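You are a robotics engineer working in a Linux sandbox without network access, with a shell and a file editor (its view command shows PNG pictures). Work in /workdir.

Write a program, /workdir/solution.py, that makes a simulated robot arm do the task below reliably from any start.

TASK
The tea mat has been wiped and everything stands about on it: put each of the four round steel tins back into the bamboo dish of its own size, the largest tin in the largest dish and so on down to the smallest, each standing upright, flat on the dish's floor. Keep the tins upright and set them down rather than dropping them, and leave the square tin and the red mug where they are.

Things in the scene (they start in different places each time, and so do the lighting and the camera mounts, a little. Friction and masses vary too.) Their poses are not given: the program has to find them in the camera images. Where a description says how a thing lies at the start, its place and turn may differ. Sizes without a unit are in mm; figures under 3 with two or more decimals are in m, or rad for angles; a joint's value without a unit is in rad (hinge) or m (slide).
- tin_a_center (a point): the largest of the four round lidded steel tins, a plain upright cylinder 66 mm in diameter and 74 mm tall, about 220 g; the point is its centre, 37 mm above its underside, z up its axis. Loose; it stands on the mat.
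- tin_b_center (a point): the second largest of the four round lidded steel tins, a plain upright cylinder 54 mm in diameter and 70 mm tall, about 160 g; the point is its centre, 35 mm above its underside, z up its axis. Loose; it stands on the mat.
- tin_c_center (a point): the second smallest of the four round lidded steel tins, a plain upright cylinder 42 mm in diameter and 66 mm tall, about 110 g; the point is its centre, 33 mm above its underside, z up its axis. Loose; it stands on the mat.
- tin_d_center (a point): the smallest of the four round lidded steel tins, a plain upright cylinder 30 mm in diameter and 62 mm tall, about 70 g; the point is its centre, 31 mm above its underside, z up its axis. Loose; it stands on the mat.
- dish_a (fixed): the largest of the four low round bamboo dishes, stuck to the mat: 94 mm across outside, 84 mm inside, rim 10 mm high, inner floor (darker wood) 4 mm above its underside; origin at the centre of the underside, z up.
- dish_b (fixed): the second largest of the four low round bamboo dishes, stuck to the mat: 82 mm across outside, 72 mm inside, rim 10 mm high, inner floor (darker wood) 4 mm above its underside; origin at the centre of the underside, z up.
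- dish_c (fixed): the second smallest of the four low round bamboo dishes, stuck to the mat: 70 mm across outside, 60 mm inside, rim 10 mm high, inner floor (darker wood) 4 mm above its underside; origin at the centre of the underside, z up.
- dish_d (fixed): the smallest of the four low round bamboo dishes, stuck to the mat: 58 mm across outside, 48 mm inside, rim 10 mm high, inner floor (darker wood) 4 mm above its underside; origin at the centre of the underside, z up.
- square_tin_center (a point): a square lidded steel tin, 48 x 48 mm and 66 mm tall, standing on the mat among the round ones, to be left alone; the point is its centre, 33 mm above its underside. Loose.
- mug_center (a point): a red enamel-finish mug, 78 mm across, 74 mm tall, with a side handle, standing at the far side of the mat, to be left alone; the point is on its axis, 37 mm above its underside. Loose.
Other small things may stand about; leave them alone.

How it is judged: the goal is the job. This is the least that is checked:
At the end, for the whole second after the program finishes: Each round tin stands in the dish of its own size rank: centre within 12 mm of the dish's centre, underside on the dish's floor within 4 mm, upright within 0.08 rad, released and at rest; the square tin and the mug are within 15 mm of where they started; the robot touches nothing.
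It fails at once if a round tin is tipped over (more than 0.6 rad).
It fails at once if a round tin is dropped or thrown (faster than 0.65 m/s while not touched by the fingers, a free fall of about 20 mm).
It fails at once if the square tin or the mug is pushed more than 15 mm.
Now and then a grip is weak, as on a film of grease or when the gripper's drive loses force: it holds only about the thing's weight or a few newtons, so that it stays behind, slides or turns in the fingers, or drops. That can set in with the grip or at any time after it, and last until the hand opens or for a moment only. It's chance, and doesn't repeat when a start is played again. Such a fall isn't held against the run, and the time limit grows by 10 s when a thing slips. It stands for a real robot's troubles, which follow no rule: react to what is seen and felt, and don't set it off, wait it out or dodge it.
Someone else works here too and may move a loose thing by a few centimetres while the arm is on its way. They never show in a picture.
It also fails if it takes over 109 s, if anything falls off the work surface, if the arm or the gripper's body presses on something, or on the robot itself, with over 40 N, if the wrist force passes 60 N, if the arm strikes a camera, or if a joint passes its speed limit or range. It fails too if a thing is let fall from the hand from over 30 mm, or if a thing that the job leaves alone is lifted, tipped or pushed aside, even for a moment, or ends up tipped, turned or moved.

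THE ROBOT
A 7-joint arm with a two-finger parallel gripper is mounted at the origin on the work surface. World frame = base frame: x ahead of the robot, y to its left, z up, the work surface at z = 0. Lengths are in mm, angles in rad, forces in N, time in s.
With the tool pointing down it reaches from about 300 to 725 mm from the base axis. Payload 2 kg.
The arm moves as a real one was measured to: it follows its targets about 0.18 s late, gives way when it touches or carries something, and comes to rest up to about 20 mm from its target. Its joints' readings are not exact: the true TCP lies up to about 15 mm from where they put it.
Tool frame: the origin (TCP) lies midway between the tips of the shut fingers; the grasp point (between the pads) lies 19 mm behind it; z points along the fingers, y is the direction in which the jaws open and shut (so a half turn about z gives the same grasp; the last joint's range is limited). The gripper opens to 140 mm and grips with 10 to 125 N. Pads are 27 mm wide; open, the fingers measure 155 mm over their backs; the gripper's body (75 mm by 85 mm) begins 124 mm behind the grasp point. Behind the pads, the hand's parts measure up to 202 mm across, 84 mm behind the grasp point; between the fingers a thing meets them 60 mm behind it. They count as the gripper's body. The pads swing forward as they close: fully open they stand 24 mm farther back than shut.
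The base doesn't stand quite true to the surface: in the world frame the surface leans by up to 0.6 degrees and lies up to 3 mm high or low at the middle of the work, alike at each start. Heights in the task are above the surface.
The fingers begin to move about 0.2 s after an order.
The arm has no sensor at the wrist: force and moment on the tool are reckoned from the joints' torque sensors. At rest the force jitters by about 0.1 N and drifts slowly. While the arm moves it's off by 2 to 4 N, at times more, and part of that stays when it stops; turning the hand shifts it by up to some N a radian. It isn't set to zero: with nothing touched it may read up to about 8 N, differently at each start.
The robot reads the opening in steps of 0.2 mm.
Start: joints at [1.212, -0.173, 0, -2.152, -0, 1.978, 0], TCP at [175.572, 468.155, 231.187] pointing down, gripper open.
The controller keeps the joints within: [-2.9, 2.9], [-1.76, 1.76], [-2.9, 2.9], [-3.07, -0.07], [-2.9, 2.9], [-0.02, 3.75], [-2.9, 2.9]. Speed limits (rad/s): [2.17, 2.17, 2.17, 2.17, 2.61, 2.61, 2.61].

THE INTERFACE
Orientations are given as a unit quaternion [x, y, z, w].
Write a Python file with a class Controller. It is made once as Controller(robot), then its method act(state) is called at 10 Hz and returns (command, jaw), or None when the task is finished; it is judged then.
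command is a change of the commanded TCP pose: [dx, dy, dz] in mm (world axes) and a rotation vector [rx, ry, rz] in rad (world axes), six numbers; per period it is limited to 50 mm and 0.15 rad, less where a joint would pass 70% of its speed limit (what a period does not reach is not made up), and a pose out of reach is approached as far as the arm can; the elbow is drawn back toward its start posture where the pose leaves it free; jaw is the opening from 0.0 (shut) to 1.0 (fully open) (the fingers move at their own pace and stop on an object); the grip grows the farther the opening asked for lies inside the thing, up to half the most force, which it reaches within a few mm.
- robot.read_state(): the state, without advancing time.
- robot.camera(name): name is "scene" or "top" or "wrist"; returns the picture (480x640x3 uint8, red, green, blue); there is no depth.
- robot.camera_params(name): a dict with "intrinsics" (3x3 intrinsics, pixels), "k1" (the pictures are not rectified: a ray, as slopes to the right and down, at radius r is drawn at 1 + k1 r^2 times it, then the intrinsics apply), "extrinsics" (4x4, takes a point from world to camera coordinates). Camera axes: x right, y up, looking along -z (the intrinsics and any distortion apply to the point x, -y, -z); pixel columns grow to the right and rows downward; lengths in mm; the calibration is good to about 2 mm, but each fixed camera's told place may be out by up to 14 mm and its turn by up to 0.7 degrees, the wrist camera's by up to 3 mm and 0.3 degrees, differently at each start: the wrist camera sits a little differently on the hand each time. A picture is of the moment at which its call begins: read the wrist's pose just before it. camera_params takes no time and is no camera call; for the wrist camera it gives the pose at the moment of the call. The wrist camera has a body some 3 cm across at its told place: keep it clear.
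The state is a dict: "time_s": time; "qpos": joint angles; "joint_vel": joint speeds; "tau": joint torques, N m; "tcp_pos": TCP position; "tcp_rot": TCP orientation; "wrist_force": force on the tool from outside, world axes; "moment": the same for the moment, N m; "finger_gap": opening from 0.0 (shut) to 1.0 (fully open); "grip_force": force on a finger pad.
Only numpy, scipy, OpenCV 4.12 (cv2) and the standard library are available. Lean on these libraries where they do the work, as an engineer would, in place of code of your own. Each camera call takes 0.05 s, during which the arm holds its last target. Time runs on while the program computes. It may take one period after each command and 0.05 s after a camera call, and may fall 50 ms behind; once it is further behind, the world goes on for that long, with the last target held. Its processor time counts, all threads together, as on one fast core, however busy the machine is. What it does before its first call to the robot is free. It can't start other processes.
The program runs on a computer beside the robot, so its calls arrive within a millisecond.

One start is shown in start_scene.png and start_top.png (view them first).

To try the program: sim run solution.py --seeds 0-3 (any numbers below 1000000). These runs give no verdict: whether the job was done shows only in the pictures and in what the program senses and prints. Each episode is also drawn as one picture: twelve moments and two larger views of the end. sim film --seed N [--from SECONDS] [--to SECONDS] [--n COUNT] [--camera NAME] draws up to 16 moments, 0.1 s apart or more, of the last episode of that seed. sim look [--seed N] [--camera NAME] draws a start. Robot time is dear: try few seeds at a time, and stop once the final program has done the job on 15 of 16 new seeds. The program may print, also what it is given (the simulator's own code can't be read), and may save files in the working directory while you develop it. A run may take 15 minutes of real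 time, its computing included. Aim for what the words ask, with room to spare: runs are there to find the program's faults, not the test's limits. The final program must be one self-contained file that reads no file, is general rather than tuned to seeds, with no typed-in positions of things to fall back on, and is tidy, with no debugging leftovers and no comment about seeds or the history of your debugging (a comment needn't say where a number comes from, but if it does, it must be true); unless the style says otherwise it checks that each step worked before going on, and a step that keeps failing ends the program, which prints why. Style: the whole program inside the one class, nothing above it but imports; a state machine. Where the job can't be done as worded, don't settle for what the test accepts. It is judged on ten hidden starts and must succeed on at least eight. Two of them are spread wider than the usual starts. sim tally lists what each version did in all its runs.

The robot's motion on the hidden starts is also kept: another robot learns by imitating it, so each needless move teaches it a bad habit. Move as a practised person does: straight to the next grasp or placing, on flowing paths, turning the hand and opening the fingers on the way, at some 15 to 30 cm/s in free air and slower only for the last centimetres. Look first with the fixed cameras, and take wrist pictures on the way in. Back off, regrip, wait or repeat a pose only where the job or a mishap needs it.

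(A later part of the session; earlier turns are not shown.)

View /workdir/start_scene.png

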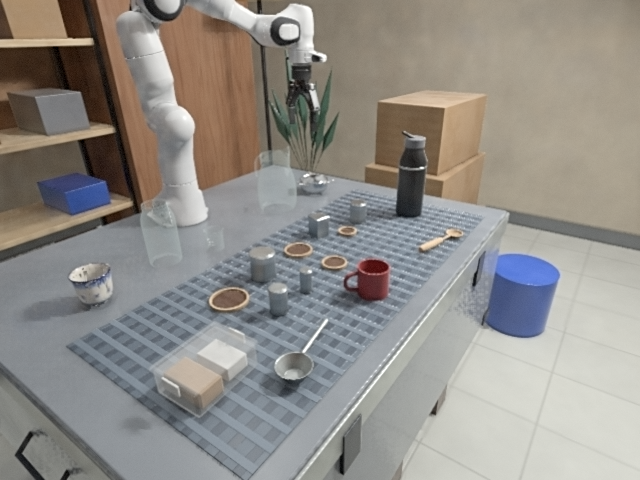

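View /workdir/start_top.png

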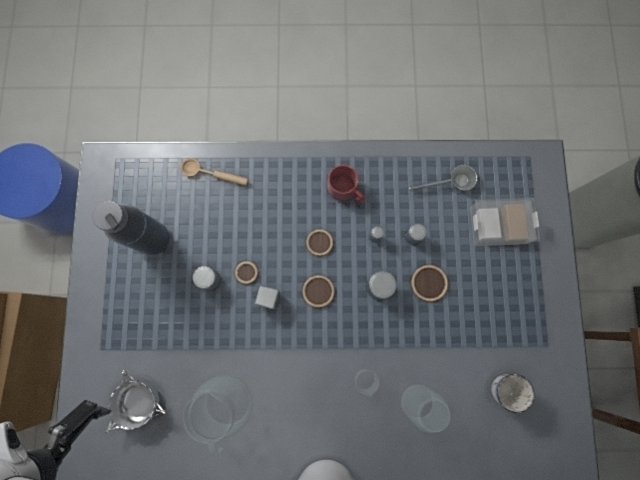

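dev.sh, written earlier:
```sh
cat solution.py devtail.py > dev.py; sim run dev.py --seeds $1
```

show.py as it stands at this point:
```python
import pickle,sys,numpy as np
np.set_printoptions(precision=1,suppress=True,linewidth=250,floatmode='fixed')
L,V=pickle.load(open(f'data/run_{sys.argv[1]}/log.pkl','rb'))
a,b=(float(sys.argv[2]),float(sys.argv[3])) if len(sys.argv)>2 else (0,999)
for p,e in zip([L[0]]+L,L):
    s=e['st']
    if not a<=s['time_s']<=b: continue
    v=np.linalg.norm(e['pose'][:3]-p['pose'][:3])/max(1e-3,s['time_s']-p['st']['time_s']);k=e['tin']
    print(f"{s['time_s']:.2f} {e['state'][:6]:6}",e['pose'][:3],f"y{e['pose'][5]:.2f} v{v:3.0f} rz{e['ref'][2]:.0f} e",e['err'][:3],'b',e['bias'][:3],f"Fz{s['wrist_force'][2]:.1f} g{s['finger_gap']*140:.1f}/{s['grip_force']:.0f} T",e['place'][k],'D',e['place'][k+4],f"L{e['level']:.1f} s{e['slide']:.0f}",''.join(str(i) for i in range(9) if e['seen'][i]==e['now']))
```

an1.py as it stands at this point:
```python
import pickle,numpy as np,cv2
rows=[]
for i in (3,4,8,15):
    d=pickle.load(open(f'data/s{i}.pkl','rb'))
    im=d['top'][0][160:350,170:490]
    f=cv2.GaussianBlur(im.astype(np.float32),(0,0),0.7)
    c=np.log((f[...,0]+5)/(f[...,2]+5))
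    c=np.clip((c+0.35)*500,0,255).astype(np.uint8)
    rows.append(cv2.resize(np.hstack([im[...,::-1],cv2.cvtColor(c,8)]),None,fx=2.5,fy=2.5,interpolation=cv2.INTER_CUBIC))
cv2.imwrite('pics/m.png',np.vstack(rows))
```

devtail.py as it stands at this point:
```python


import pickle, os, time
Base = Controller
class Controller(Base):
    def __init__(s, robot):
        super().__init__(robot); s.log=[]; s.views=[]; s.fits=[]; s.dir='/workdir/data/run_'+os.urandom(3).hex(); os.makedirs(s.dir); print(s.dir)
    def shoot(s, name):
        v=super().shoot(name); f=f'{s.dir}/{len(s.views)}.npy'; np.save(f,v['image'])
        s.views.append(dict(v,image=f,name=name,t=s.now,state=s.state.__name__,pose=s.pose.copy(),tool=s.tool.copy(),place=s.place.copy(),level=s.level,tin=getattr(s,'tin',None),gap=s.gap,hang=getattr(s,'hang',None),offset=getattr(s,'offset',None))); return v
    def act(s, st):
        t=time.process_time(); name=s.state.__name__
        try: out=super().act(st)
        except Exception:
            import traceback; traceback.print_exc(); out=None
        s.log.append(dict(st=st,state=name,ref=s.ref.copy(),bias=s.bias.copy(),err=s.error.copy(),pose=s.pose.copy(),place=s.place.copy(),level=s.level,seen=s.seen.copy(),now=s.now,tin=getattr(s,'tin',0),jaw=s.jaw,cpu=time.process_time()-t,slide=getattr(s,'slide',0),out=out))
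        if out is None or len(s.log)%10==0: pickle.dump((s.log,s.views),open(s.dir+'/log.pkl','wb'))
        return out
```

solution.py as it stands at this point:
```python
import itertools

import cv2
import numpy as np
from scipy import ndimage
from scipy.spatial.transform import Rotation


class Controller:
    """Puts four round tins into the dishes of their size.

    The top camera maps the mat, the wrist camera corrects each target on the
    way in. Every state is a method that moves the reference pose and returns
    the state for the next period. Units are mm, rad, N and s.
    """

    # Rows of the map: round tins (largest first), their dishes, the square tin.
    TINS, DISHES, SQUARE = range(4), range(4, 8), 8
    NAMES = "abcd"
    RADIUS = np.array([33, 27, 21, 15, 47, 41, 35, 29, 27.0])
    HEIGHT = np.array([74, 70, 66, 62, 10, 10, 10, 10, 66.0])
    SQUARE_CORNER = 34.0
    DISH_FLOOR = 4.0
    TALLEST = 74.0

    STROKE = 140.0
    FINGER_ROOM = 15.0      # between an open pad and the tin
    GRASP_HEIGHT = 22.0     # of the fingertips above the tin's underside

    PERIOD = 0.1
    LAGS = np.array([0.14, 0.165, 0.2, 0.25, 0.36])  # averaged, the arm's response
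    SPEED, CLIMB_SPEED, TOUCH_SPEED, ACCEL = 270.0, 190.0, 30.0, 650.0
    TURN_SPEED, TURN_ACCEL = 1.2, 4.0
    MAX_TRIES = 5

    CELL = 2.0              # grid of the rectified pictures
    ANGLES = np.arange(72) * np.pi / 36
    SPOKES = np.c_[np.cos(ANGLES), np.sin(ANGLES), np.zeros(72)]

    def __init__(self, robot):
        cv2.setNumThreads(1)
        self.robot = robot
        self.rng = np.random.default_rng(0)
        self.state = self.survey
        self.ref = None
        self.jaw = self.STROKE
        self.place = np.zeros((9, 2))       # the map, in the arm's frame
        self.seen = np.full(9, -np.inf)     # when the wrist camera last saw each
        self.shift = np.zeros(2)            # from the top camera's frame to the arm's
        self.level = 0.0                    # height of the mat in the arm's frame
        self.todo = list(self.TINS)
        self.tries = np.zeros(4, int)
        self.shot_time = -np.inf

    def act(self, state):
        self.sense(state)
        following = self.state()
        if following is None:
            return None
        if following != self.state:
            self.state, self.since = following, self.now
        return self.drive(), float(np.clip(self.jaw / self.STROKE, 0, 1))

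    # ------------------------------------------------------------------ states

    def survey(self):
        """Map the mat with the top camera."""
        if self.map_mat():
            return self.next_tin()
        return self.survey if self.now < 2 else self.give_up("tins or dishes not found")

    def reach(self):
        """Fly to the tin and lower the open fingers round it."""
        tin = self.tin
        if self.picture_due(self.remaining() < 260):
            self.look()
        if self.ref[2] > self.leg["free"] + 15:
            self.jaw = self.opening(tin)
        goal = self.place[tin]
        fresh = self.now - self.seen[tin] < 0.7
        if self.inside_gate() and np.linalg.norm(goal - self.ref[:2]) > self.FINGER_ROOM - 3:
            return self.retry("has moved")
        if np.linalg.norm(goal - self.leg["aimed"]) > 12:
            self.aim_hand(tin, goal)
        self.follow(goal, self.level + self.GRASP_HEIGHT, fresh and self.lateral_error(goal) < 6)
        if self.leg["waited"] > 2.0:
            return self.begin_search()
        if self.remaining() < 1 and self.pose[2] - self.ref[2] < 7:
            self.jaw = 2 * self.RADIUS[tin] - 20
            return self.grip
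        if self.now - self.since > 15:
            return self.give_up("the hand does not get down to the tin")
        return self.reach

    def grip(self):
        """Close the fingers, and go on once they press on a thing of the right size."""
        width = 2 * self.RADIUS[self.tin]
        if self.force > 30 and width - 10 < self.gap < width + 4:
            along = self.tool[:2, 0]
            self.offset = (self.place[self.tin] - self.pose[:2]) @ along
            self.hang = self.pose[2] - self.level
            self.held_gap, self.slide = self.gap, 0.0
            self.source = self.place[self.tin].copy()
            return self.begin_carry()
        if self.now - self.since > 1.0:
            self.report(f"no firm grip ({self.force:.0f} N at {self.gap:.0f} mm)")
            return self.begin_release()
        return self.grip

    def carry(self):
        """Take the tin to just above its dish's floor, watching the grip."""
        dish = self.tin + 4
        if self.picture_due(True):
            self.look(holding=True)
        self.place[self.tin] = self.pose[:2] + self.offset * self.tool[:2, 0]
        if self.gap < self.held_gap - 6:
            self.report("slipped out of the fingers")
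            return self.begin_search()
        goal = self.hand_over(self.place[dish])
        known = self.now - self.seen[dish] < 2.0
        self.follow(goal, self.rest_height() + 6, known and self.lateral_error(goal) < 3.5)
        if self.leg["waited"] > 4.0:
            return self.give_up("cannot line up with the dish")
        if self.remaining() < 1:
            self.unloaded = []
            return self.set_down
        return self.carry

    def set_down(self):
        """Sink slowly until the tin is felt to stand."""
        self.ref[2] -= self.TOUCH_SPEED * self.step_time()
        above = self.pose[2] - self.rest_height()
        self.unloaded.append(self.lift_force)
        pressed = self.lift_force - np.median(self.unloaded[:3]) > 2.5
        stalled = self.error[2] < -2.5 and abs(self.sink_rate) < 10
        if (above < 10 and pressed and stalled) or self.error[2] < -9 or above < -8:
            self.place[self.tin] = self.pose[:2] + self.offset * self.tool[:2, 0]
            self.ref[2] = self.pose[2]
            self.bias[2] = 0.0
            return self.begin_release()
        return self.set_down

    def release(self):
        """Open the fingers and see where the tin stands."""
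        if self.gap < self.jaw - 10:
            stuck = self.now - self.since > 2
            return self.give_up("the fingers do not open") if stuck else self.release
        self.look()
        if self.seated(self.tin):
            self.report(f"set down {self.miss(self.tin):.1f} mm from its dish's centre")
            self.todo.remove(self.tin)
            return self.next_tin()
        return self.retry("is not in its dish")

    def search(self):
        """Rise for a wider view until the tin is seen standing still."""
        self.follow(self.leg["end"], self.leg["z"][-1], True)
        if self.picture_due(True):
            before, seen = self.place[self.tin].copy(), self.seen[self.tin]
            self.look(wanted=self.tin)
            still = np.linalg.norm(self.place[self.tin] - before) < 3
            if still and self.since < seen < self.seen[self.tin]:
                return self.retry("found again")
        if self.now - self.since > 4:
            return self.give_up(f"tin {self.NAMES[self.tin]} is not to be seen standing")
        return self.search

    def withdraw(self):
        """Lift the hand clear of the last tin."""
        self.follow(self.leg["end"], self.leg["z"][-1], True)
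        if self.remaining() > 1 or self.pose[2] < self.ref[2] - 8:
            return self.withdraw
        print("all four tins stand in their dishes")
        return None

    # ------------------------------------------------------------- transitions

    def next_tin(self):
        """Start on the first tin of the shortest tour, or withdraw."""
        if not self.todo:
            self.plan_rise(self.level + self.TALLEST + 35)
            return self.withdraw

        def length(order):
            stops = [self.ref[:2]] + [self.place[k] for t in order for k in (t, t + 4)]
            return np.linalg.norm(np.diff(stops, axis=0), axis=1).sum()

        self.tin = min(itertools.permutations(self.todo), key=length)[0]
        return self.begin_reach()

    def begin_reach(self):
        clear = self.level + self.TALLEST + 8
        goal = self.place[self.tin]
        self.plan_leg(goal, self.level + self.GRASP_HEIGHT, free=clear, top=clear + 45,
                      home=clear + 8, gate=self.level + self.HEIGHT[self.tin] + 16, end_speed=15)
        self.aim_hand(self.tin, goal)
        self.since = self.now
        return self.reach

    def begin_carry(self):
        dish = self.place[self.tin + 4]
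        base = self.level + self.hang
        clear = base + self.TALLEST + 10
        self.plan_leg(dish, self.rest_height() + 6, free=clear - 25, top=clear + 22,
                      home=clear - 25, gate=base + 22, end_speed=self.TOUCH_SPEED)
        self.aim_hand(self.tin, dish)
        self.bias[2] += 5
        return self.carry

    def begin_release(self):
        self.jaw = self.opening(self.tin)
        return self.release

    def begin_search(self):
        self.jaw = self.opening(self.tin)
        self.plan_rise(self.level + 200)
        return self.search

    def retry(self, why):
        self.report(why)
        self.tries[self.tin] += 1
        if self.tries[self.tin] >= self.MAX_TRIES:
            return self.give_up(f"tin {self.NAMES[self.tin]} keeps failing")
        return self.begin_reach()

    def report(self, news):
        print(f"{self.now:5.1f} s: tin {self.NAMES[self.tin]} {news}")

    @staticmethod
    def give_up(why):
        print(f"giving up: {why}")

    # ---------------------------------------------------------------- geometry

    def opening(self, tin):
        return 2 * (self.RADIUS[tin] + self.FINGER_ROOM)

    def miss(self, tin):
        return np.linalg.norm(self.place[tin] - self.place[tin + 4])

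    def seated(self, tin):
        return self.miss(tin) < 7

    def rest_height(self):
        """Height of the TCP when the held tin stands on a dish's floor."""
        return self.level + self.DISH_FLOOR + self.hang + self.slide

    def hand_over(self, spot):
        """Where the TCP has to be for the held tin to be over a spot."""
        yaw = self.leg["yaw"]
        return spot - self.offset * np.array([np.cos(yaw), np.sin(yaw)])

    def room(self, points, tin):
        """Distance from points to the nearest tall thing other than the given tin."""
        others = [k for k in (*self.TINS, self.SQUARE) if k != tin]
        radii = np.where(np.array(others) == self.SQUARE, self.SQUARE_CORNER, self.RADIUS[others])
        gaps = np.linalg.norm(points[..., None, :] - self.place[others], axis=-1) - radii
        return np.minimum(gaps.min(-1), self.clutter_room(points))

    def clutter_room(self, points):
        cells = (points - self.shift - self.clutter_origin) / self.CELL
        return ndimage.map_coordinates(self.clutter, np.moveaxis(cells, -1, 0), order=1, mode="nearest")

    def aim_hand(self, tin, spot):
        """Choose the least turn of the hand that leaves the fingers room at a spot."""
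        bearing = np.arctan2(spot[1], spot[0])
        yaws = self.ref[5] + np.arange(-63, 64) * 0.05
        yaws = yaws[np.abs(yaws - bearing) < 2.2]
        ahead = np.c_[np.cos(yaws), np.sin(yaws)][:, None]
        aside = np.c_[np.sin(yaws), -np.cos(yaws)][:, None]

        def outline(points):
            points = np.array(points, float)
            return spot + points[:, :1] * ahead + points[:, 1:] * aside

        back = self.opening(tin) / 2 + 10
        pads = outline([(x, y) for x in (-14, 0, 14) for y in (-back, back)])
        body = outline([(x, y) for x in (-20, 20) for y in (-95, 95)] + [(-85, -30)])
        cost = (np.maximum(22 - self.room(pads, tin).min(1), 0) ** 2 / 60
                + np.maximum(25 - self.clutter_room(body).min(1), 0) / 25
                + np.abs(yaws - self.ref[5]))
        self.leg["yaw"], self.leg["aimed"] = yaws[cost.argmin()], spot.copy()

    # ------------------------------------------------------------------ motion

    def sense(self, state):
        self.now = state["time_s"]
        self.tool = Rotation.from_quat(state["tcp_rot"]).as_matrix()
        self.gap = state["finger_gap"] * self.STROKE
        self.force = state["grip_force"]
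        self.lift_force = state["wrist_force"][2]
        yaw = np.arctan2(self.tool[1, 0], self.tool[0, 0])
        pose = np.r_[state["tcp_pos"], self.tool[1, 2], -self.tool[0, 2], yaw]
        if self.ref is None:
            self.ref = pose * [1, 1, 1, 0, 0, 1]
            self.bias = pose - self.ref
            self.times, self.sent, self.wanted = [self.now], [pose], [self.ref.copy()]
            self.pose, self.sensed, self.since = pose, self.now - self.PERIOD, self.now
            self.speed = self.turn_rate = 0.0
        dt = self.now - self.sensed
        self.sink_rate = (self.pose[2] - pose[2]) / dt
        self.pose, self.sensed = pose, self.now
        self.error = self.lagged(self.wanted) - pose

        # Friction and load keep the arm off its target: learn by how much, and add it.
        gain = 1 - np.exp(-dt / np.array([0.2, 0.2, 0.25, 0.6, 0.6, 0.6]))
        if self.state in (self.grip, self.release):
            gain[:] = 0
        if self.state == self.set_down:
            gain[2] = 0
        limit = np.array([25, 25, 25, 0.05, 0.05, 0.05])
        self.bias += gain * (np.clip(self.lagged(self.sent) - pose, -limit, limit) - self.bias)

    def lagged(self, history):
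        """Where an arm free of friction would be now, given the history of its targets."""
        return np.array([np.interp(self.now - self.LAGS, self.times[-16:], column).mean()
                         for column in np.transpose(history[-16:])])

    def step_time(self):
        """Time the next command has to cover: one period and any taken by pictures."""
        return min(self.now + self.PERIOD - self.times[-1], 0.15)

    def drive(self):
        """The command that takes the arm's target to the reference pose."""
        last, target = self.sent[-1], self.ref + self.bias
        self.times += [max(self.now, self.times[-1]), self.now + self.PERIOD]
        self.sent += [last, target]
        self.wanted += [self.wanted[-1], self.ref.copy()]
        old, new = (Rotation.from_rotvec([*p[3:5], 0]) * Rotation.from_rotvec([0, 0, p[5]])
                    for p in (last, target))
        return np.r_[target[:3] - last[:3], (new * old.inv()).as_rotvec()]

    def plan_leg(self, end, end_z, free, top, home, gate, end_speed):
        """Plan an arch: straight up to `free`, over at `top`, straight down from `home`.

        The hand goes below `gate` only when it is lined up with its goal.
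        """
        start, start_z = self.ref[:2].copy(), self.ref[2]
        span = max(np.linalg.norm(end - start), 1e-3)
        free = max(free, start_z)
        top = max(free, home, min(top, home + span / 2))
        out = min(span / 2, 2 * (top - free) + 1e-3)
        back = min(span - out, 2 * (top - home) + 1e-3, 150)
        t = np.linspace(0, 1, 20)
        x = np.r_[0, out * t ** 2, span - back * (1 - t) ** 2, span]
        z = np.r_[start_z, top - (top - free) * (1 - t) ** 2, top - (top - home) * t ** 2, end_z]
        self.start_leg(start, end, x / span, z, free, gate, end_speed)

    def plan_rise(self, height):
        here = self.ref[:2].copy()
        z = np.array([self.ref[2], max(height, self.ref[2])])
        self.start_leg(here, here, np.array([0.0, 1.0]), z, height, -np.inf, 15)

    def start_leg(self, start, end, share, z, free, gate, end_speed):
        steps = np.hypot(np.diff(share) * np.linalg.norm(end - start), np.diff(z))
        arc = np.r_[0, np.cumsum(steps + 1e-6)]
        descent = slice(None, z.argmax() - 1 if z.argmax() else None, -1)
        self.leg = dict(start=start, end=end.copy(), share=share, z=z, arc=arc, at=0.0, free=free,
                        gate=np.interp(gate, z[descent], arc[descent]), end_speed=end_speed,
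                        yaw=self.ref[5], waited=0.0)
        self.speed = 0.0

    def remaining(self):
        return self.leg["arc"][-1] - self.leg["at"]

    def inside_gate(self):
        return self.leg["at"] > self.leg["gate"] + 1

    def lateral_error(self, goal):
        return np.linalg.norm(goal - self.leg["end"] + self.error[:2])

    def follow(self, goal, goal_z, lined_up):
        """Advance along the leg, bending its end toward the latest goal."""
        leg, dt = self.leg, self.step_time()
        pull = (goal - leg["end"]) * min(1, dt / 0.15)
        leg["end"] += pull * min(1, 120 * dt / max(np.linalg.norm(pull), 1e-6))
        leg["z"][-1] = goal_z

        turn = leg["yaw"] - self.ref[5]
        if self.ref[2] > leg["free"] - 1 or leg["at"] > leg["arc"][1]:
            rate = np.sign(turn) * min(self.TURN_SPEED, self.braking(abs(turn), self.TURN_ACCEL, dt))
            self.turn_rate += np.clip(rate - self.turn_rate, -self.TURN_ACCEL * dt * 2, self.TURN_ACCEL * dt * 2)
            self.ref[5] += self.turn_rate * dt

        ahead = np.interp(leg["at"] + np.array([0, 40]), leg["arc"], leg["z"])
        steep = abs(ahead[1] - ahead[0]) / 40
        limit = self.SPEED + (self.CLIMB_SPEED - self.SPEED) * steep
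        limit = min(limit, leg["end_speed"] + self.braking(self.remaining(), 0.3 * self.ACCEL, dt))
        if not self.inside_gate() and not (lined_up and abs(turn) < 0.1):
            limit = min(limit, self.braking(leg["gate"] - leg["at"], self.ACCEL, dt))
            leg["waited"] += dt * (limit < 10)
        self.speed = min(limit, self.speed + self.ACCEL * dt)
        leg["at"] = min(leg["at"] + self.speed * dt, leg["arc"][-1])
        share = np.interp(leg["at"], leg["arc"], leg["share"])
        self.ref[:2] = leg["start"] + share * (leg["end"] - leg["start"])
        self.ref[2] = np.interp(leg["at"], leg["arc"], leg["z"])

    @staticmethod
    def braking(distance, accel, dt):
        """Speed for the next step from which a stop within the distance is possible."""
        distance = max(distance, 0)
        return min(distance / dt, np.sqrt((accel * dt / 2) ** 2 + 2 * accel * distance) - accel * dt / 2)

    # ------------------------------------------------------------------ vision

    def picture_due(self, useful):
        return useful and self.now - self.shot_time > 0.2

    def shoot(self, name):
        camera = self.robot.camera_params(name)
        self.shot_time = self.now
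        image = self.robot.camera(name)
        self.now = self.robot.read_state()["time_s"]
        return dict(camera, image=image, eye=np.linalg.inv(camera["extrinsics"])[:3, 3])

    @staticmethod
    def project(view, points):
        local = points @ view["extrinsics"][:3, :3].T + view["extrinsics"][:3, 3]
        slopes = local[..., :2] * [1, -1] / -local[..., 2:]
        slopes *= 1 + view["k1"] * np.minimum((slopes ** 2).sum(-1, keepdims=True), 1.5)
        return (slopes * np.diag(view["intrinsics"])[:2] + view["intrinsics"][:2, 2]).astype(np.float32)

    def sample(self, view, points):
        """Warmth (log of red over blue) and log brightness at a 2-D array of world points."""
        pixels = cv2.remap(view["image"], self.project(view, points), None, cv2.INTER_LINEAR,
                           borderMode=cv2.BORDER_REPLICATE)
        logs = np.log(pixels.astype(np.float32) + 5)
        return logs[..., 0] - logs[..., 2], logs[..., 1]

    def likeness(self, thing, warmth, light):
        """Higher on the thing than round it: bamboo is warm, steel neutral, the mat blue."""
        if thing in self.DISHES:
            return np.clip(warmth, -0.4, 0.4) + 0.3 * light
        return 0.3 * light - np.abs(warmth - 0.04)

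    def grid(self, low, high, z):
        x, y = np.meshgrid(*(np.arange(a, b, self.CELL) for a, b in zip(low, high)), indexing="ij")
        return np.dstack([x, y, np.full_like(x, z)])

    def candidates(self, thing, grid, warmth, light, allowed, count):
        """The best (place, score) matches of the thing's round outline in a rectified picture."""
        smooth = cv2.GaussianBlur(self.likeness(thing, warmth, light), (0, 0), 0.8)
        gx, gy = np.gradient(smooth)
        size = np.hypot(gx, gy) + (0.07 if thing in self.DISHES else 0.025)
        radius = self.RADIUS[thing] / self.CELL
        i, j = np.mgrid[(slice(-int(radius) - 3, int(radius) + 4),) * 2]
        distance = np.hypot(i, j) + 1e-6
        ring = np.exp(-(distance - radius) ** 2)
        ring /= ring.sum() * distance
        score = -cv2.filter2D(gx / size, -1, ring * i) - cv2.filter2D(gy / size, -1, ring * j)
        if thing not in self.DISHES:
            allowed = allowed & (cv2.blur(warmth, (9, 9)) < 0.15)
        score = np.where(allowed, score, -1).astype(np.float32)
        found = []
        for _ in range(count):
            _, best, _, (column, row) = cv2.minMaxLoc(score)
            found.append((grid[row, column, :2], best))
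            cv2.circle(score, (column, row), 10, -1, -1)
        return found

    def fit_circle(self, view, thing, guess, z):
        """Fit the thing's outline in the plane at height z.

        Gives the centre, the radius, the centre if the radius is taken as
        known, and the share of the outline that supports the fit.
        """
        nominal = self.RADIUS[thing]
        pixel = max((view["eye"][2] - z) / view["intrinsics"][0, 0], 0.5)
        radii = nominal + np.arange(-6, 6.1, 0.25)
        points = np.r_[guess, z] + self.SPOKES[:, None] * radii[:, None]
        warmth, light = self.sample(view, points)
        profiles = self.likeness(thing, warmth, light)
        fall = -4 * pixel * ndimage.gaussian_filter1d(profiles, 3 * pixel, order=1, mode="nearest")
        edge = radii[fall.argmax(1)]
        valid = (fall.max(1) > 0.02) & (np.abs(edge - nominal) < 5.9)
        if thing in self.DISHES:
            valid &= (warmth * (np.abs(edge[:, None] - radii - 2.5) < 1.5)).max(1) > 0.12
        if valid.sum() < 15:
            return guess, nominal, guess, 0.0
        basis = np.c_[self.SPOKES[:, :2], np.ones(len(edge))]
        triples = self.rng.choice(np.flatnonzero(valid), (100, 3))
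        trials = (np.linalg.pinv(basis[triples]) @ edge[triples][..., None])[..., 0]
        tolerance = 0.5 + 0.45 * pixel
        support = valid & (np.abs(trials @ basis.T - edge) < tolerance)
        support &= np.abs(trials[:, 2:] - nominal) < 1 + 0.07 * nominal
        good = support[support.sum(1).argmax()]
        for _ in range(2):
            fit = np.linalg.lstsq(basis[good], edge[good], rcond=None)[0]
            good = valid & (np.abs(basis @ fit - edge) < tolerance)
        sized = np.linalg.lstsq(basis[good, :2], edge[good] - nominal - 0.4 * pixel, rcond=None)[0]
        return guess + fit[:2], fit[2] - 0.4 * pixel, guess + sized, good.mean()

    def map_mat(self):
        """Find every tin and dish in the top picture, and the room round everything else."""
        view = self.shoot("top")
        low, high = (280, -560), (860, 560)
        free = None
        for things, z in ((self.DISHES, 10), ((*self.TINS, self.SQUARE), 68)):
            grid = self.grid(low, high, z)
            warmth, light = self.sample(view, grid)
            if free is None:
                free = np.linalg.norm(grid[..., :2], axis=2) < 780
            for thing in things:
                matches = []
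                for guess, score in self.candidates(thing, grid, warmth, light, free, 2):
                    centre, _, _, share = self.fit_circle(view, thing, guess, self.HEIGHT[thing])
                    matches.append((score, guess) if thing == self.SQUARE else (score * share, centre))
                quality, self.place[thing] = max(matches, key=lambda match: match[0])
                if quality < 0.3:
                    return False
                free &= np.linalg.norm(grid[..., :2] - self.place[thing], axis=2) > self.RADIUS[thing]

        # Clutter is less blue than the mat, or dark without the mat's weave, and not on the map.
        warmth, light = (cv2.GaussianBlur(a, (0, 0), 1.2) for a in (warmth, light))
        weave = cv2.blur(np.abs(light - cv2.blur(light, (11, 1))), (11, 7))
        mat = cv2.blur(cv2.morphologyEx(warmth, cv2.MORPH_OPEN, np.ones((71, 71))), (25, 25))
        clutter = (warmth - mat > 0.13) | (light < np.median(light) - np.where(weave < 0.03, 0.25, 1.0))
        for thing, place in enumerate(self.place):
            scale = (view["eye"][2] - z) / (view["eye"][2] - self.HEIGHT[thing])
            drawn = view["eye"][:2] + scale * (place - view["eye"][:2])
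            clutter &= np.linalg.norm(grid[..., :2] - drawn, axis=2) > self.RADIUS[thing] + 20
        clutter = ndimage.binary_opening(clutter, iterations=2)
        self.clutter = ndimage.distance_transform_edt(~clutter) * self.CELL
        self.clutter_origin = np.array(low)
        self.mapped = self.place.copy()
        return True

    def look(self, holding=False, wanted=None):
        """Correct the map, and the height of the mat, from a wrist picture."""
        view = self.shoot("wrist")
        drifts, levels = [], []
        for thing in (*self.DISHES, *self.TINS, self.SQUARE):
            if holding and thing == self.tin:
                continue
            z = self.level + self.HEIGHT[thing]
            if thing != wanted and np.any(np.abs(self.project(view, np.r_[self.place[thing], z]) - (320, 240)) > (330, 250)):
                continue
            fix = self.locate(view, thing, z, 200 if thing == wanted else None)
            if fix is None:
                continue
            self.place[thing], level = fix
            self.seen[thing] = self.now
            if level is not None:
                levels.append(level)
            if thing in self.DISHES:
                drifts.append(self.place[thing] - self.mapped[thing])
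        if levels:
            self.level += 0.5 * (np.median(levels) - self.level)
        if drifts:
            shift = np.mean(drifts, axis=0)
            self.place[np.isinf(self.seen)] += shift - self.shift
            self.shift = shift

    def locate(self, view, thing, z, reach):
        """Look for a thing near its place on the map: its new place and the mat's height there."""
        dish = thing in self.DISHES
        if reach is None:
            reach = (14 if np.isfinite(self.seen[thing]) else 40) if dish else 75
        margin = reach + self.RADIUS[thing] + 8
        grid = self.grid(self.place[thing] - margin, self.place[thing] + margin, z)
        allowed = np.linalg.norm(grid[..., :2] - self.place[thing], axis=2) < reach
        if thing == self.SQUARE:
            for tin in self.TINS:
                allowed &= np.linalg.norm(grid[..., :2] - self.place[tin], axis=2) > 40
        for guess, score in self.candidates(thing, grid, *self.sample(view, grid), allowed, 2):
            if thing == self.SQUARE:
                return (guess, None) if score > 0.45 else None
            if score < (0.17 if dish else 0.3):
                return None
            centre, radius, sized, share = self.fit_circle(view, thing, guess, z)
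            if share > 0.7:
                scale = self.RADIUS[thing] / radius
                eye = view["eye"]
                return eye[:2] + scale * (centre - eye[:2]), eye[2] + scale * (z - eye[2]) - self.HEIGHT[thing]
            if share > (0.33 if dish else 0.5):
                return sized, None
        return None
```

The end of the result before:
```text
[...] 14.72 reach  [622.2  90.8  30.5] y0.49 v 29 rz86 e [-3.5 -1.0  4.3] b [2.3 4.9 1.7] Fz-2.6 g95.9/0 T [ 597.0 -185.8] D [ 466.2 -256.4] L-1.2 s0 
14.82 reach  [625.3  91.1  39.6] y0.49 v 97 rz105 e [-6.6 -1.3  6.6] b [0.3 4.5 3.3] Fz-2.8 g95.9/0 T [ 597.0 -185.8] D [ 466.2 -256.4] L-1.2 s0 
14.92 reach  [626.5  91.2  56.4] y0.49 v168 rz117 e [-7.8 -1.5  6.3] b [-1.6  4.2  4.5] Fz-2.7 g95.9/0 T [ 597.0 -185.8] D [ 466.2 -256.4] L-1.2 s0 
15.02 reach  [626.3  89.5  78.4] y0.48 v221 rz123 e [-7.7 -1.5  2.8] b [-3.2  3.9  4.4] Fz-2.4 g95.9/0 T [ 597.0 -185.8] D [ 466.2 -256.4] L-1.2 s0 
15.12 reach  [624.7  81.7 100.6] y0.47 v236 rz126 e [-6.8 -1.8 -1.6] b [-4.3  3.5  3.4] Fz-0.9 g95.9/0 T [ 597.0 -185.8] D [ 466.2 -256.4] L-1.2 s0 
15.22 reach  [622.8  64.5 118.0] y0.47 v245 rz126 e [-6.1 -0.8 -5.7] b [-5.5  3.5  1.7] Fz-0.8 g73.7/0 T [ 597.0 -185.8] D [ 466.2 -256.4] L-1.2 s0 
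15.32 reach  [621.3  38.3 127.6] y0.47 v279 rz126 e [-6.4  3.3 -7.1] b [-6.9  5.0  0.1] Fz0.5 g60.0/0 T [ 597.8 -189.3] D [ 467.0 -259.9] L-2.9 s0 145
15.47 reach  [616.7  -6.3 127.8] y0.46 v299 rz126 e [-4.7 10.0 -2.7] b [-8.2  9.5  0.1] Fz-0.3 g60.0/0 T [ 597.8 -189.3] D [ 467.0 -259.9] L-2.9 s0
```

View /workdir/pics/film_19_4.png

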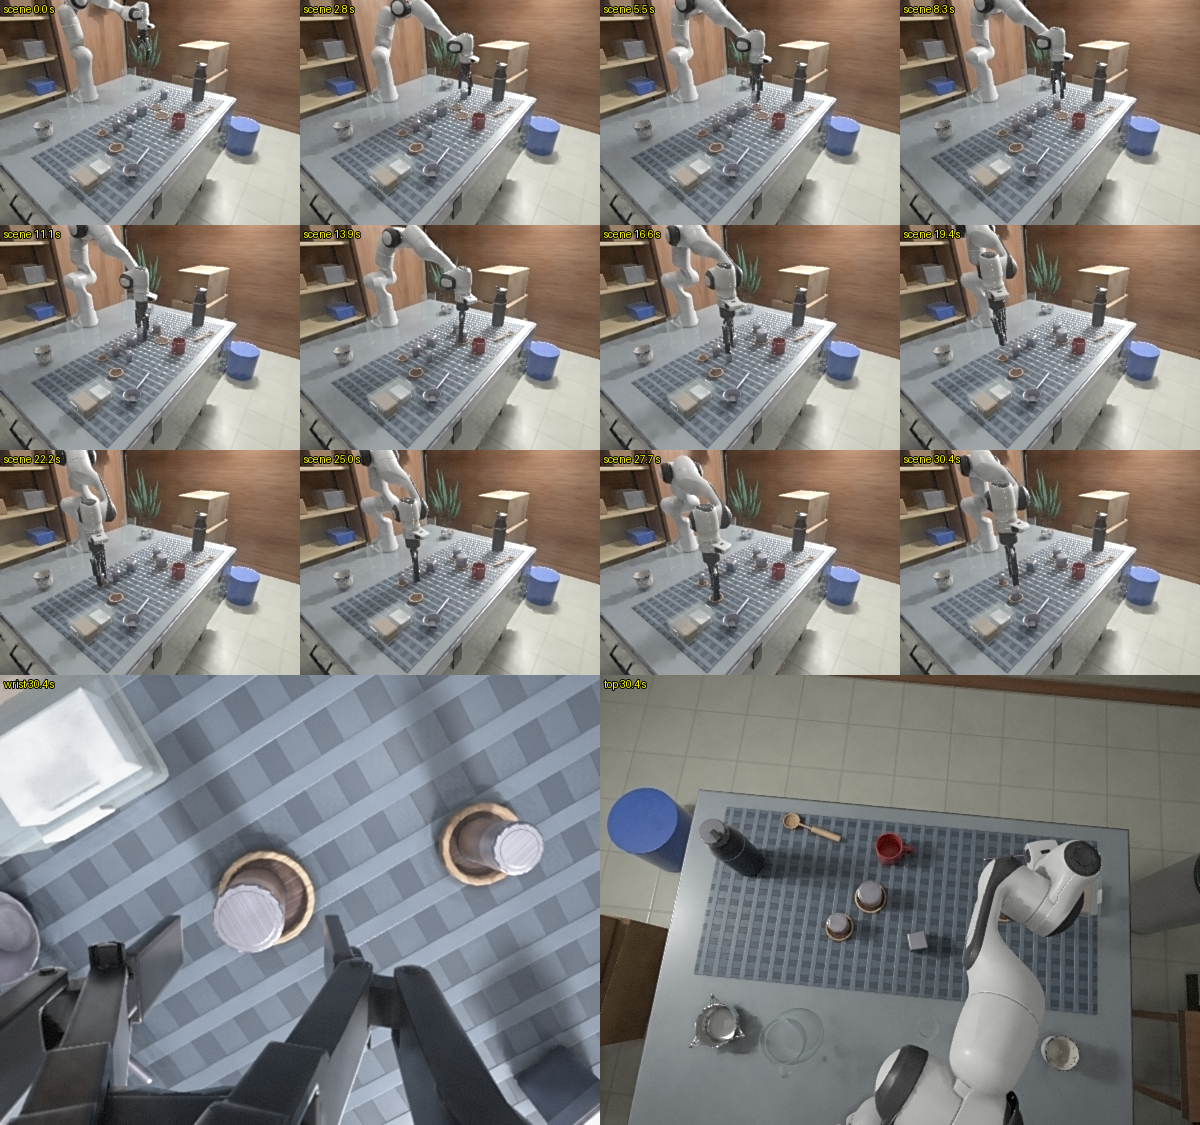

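```bash
cd /workdir; cat > an6.py <<'E'
import pickle,sys,numpy as np,cv2
from solution import Controller
np.set_printoptions(precision=1,suppress=True,linewidth=250,floatmode='fixed')
L,V=pickle.load(open(f'data/run_{sys.argv[1]}/log.pkl','rb'))
c=Controller(None);tiles=[]
for i,v in enumerate(V[:-1]):
    n=V[i+1]
    if v['name']!='wrist' : continue
    if not (v['state']!=n['state'] or V[i-1]['state']!=v['state'] and v['state']=='carry'): continue
    v=dict(v,image=np.load(v['image']));k=v['tin']
    for th in ([k] if v['state']=='reach' else [k,k+4] if v['state']=='release' else [k+4] if n['state']!='carry' else []):
        p=n['place'][th];z=c.HEIGHT[th]+(4 if th<4 and v['state']=='release' else 0)
        if th<4 and v['state']=='release': p=v['place'][th]
        ce,r,sz,sh=c.fit_circle(v,th,p,z)
        w=c.RADIUS[th]+14;x,y=np.meshgrid(np.linspace(-w,w,380),np.linspace(-w,w,380),indexing='ij')
        o=cv2.remap(v['image'],c.project(v,np.dstack([x+p[0],y+p[1],x*0+z])),None,2)[...,::-1].copy()
        for a in c.SPOKES[::2]:
            q=(ce-p+a[:2]*r+w)*379/(2*w);cv2.circle(o,(int(q[1]),int(q[0])),1,(0,0,255))
        cv2.putText(o,f"{v['state']} {th} r{r:.1f} s{sh:.2f}",(3,18),0,.6,(0,255,255),2);tiles.append(o)
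        print(v['state'],th,v['pose'][:3],ce,r,sz,sh)
while len(tiles)%4: tiles.append(tiles[0]*0)
cv2.imwrite('pics/m.png',np.vstack([np.hstack(tiles[i:i+4]) for i in range(0,len(tiles),4)]))
E
python3 an6.py b89479
cat > fr.py <<'E'
import pickle,sys,numpy as np
from scipy.spatial.transform import Rotation as R
np.set_printoptions(precision=4,suppress=True,linewidth=200)
A=[0,0,0,82.5,-82.5,0,88];D=[333,0,316,0,384,0,0];AL=np.array([0,-1,1,1,-1,1,1])*np.pi/2
def jac(q,tcp):
    T=np.eye(4);J=[]
    for a,d,al,t in zip(A,D,AL,q):
        ca,sa,c,s=np.cos(al),np.sin(al),np.cos(t),np.sin(t)
        T=T@np.array([[c,-s,0,a],[s*ca,c*ca,-sa,-sa*d],[s*sa,c*sa,ca,ca*d],[0,0,0,1]])
        J.append(np.r_[np.cross(T[:3,2],tcp-T[:3,3]),T[:3,2]])
    return np.array(J).T,T
if __name__=='__main__':
  X=[];Y=[]
  for run in sys.argv[1:]:
    L,V=pickle.load(open(f'data/run_{run}/log.pkl','rb'))
    t=np.array([e['st']['time_s'] for e in L]);now=np.array([e['now'] for e in L]);S=np.array([e['ref']+e['bias'] for e in L]);P=np.array([e['pose'] for e in L])
    Q=np.array([e['st']['qpos'] for e in L]);W=np.array([e['st']['joint_vel'] for e in L])
    J,T=jac(Q[50],P[50,:3]);print(np.linalg.inv(T)@np.r_[P[50,:3],1])
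    kt=np.c_[now,now+.1-1e-4].ravel();kc=np.stack([np.r_[S[:1],S[:-1]],S],1).reshape(-1,6)
    for i in range(5,len(L)):
        if L[i]['state'] in('grip','release','set_down'):continue
        J,_=jac(Q[i],P[i,:3]);lag=np.array([np.interp(t[i]-np.array([.14,.165,.2,.25,.36]),kt,k).mean() for k in kc.T])
        w=np.array([1,1,1,300,300,300])
        acc=(W[min(i+1,len(L)-1)]-W[i-1])/(t[min(i+1,len(L)-1)]-t[i-1])
        load=np.zeros(6);load[2]=(L[i]['state']=='carry')*[2.2,1.6,1.1,.7][L[i]['tin']]
        X.append(np.c_[J*np.tanh(W[i]/.01),J*W[i],J*acc,load,J]*w[:,None]);Y.append((lag-P[i])*w)
  X=np.array(X);Y=np.array(Y);print('raw',Y.std(0))
  for name,cols in (('fric',list(range(7))+[21]),('fric+const',list(range(7))+list(range(21,29))),('f+visc',list(range(14))+list(range(21,29))),('all',list(range(29)))):
    x=np.linalg.lstsq(X[...,cols].reshape(-1,len(cols)),Y.ravel())[0];print(name,(Y-X[...,cols]@x).std(0));print(x)
E
python3 fr.py b89479
```

View /workdir/pics/m.png

```text
reach 1 [477.9 341.2  27.6] [477.6 342.2] 27.000712416665085 [477.7 342.2] 0.8055555555555556
carry 5 [522.7 174.8  59.3] [524.5 173.7] 41.541719800616754 [524.2 173.1] 0.5277777777777778
release 1 [527.6 176.5  29.9] [527.6 175.2] 26.783743230322468 [527.6 175.1] 0.7638888888888888
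release 5 [527.6 176.5  29.9] [524.3 174.6] 41.54329729336742 [523.9 174.1] 0.5555555555555556
reach 0 [502.7  37.5  29.5] [501.6  42.3] 32.96835108894125 [501.6  42.3] 0.8472222222222222
carry 4 [624.0  88.9  44.6] [620.5  90.5] 48.05328705789162 [619.2  90.1] 0.5277777777777778
release 0 [620.4  90.7  27.7] [620.6  91.1] 34.04650965758817 [621.6  91.4] 0.5555555555555556
release 4 [620.4  90.7  27.7] [620.5  91.2] 48.02110824658896 [619.3  90.8] 0.5
reach 3 [ 600.1 -190.2   25.0] [ 600.7 -189.9] 14.881490488500106 [ 600.7 -189.9] 0.7361111111111112
carry 7 [ 464.5 -262.1   49.7] [ 465.5 -264.0] 29.390902596722597 [ 465.0 -264.1] 0.5833333333333334
release 3 [ 468.7 -265.1   23.4] [ 467.2 -265.6] 14.777753916968074 [ 467.0 -265.7] 0.6805555555555556
release 7 [ 468.7 -265.1   23.4] [ 465.8 -263.1] 29.510846660947053 [ 465.5 -263.3] 0.5972222222222222
reach 2 [ 503.9 -195.4   43.4] [ 503.5 -191.6] 20.77276936801613 [ 503.5 -191.6] 0.9027777777777778
carry 6 [ 613.7 -312.4   46.3] [ 616.8 -310.5] 35.5432894069361 [ 616.3 -310.9] 0.5
[  0.     -0.    350.866   1.   ]
raw [5.4641 5.6033 3.8677 3.912  3.3217 8.9943]
fric [3.2805 3.8271 3.5711 3.0674 2.646  9.4027]
[-0.0038  0.0022 -0.005   0.0051  0.0165  0.0167 -0.0111  2.9989]
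fric+const [3.3286 3.7592 3.4402 2.1675 2.5317 8.4974]
[-0.006   0.0022 -0.004   0.0043  0.014   0.0154  0.0082  1.6632 -0.0326 -0.0055  0.0334 -0.0018 -0.0064  0.0024  0.0296]
f+visc [3.004  3.1564 3.3915 2.0897 2.5074 8.0592]
[ 0.0008 -0.0004  0.0049  0.005   0.0155  0.0118  0.021  -0.0509  0.0121 -0.0713  0.001  -0.0115  0.0177 -0.0461  1.8678 -0.0344 -0.0053  0.0336 -0.002  -0.0077  0.0033  0.0332]
all [2.9194 2.806  2.5554 2.0376 2.265  7.688 ]
[ 0.0018 -0.0011  0.0055  0.0033  0.0137  0.0108  0.0203 -0.0549  0.0157 -0.0738  0.0074  0.0232  0.0191 -0.0432  0.0043  0.0057  0.003   0.0026  0.0191  0.0009 -0.0097  1.9216 -0.0381 -0.0047
  0.0377 -0.0012 -0.009   0.0029  0.034 ]
```

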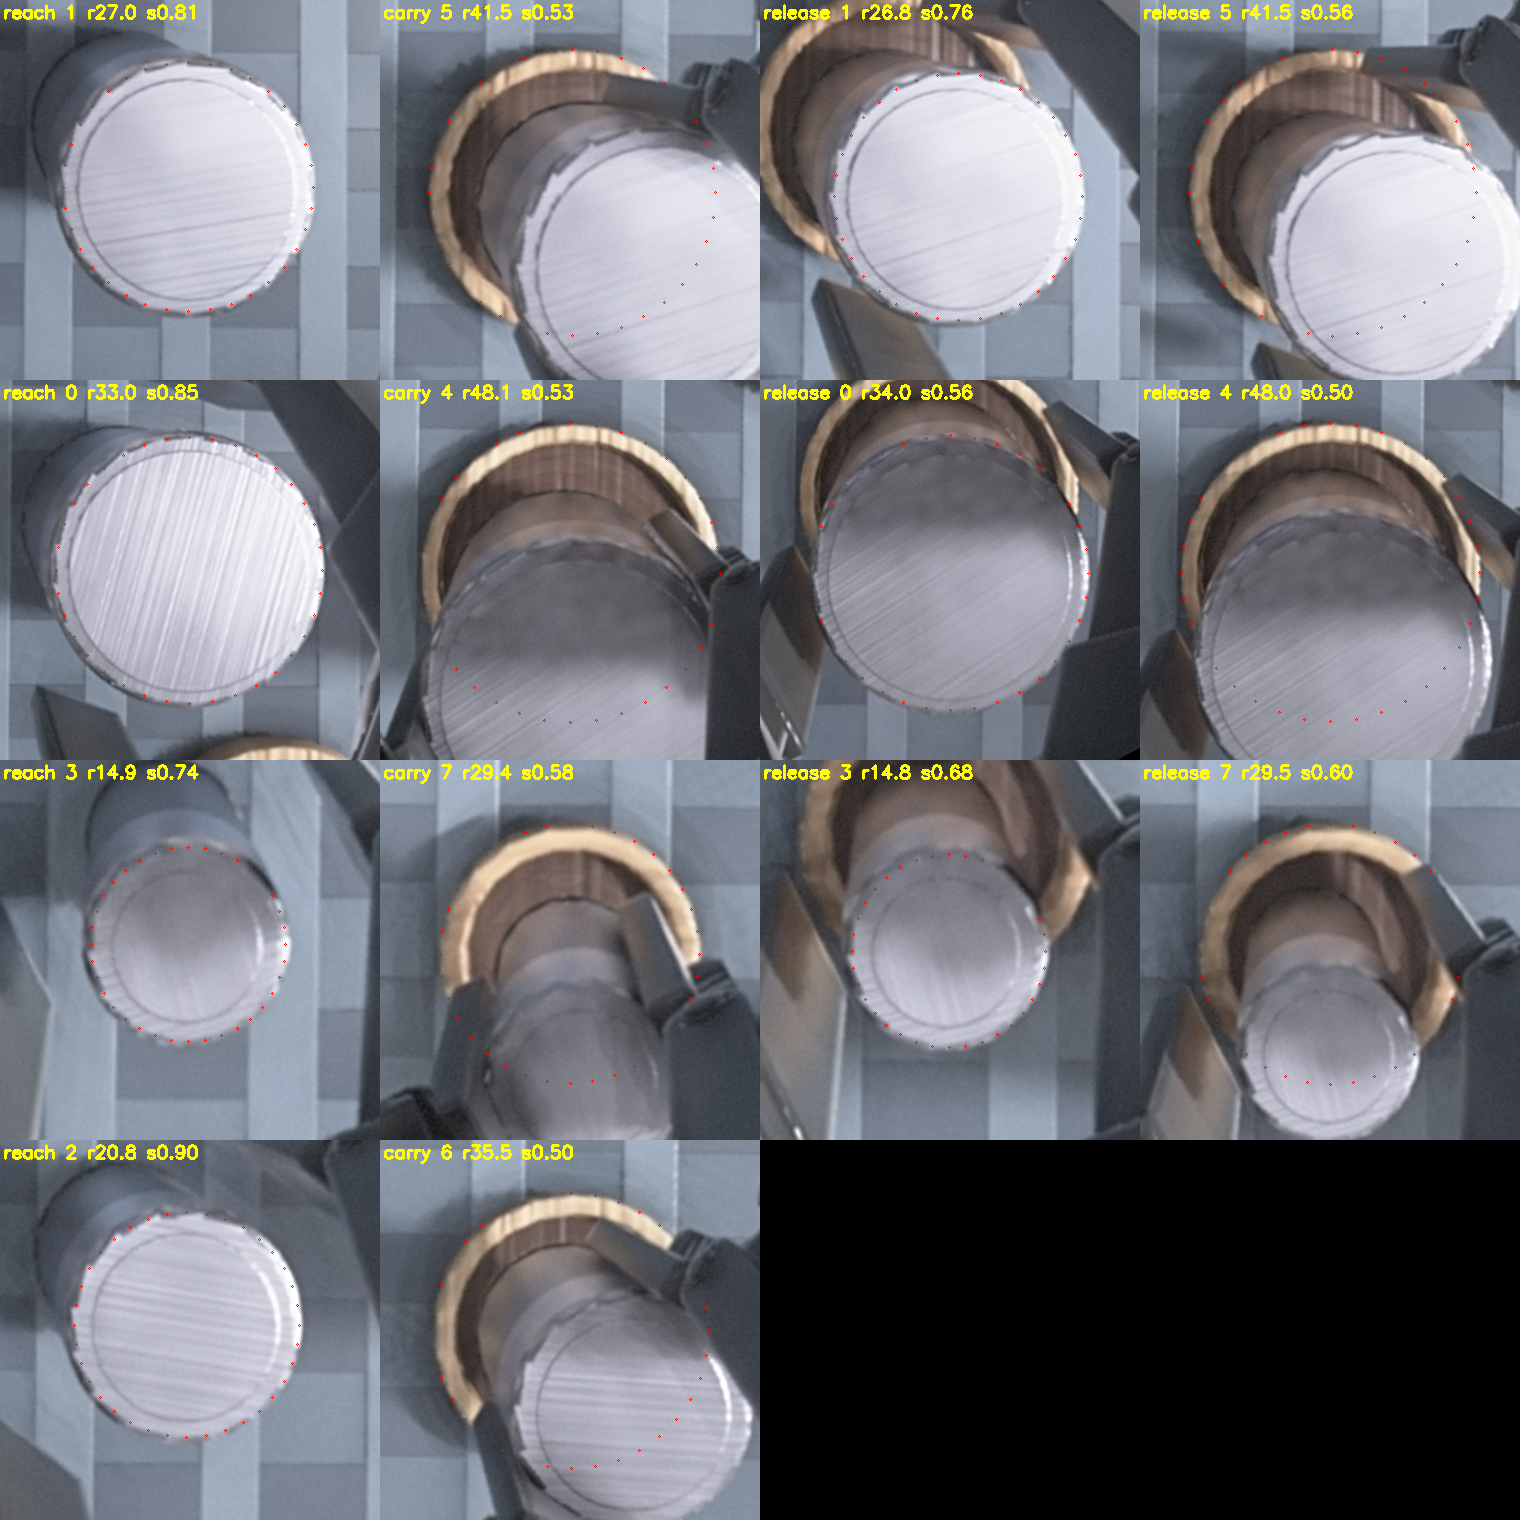

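```bash
cd /workdir; python3 - <<'E'
s=open('solution.py').read()
def rep(a,b):
    global s
    assert s.count(a)==1,a
    s=s.replace(a,b)
rep('''        clutter = (warmth - mat > 0.13) | (light < np.median(light) - np.where(weave < 0.03, 0.25, 1.0))
''','''        dark = light < np.median(light) - np.where(weave < 0.03, 0.25, 1.0)
        clutter = (warmth - mat > 0.13) | ndimage.binary_opening(dark, iterations=11)
''')
rep('if self.ref[2] > self.leg["free"] + 15:','if self.ref[2] > self.level + self.TALLEST + 30:')
rep('''            self.level += 0.5 * (np.median(levels) - self.level)
''','''            self.level_count = min(self.level_count + 1, 12)
            self.level += (np.median(levels) - self.level) / self.level_count
''')
rep('''        self.todo = list''','''        self.level_count = 1
        self.todo = list''')
rep('''            z = self.level + self.HEIGHT[thing]
''','''            z = self.top_of(thing)
''')
rep('''    def rest_height(self):''','''    def top_of(self, thing):
        in_dish = thing in self.TINS and self.miss(thing) < 12
        return self.level + self.HEIGHT[thing] + in_dish * self.DISH_FLOOR

    def rest_height(self):''')
rep('''            if share > 0.7:
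                scale = self.RADIUS[thing] / radius
                eye = view["eye"]
                return eye[:2] + scale * (centre - eye[:2]), eye[2] + scale * (z - eye[2]) - self.HEIGHT[thing]
''','''            if share > 0.75:
                return sized, self.level + (view["eye"][2] - z) * (1 - self.RADIUS[thing] / radius)
''')
open('solution.py','w').write(s)
E
sed -i 's/if out is None or len(s.log)%10==0/if out is None or len(s.log)%20==0/' devtail.py; sh dev.sh 0-3
```

```text
seed 0: ran (32.5 s, 0.2 s of it while the program computed)
  peaks (forces smoothed over 0.04 s; joint_speed as a share of its limit): {'wrist_N': 10.84, 'joint_speed': 0.51}
  printed:
    /workdir/data/run_d17306
      8.6 s: tin d set down 2.4 mm from its dish's centre
     15.3 s: tin b set down 3.3 mm from its dish's centre
     22.5 s: tin a set down 3.1 mm from its dish's centre
     30.2 s: tin c set down 3.3 mm from its dish's centre
    all four tins stand in their dishes
seed 1: ran (40.46 s, 0.21 s of it while the program computed)
  peaks (forces smoothed over 0.04 s; joint_speed as a share of its limit): {'wrist_N': 12.49, 'joint_speed': 0.5}
  printed:
    /workdir/data/run_62b7af
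      7.7 s: tin d set down 5.6 mm from its dish's centre
     15.2 s: tin b set down 5.3 mm from its dish's centre
     22.1 s: tin a is not in its dish
     26.0 s: tin a set down 3.7 mm from its dish's centre
     33.6 s: tin c is not in its dish
     38.2 s: tin c set down 4.8 mm from its dish's centre
    all four tins stand in their dishes
seed 2: ran (30.93 s, 0.18 s of it while the program computed)
  peaks (forces smoothed over 0.04 s; joint_speed as a share of its limit): {'wrist_N': 7.11, 'joint_speed': 0.35}; upsets: ['tin_a was moved 19 mm at 12.1 s']
  printed:
    /workdir/data/run_bb5f28
      7.5 s: tin c set down 2.3 mm from its dish's centre
     14.5 s: tin b set down 3.1 mm from its dish's centre
     21.4 s: tin a set down 3.7 mm from its dish's centre
     28.6 s: tin d set down 0.7 mm from its dish's centre
    all four tins stand in their dishes
seed 3: ran (32.04 s, 0.19 s of it while the program computed)
  peaks (forces smoothed over 0.04 s; joint_speed as a share of its limit): {'wrist_N': 9.62, 'joint_speed': 0.42}; upsets: ['tin_a was moved 25 mm at 1.0 s']
  printed:
    /workdir/data/run_89240c
      9.1 s: tin a set down 2.3 mm from its dish's centre
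     16.4 s: tin d set down 2.6 mm from its dish's centre
     22.7 s: tin b set down 2.8 mm from its dish's centre
     29.7 s: tin c set down 5.9 mm from its dish's centre
    all four tins stand in their dishes
seed 0 drawn, picture: /workdir/pics/film_23_0.png
seed 1 drawn, picture: /workdir/pics/film_23_1.png
seed 2 drawn, picture: /workdir/pics/film_23_2.png
seed 3 drawn, picture: /workdir/pics/film_23_3.png
4 run
```

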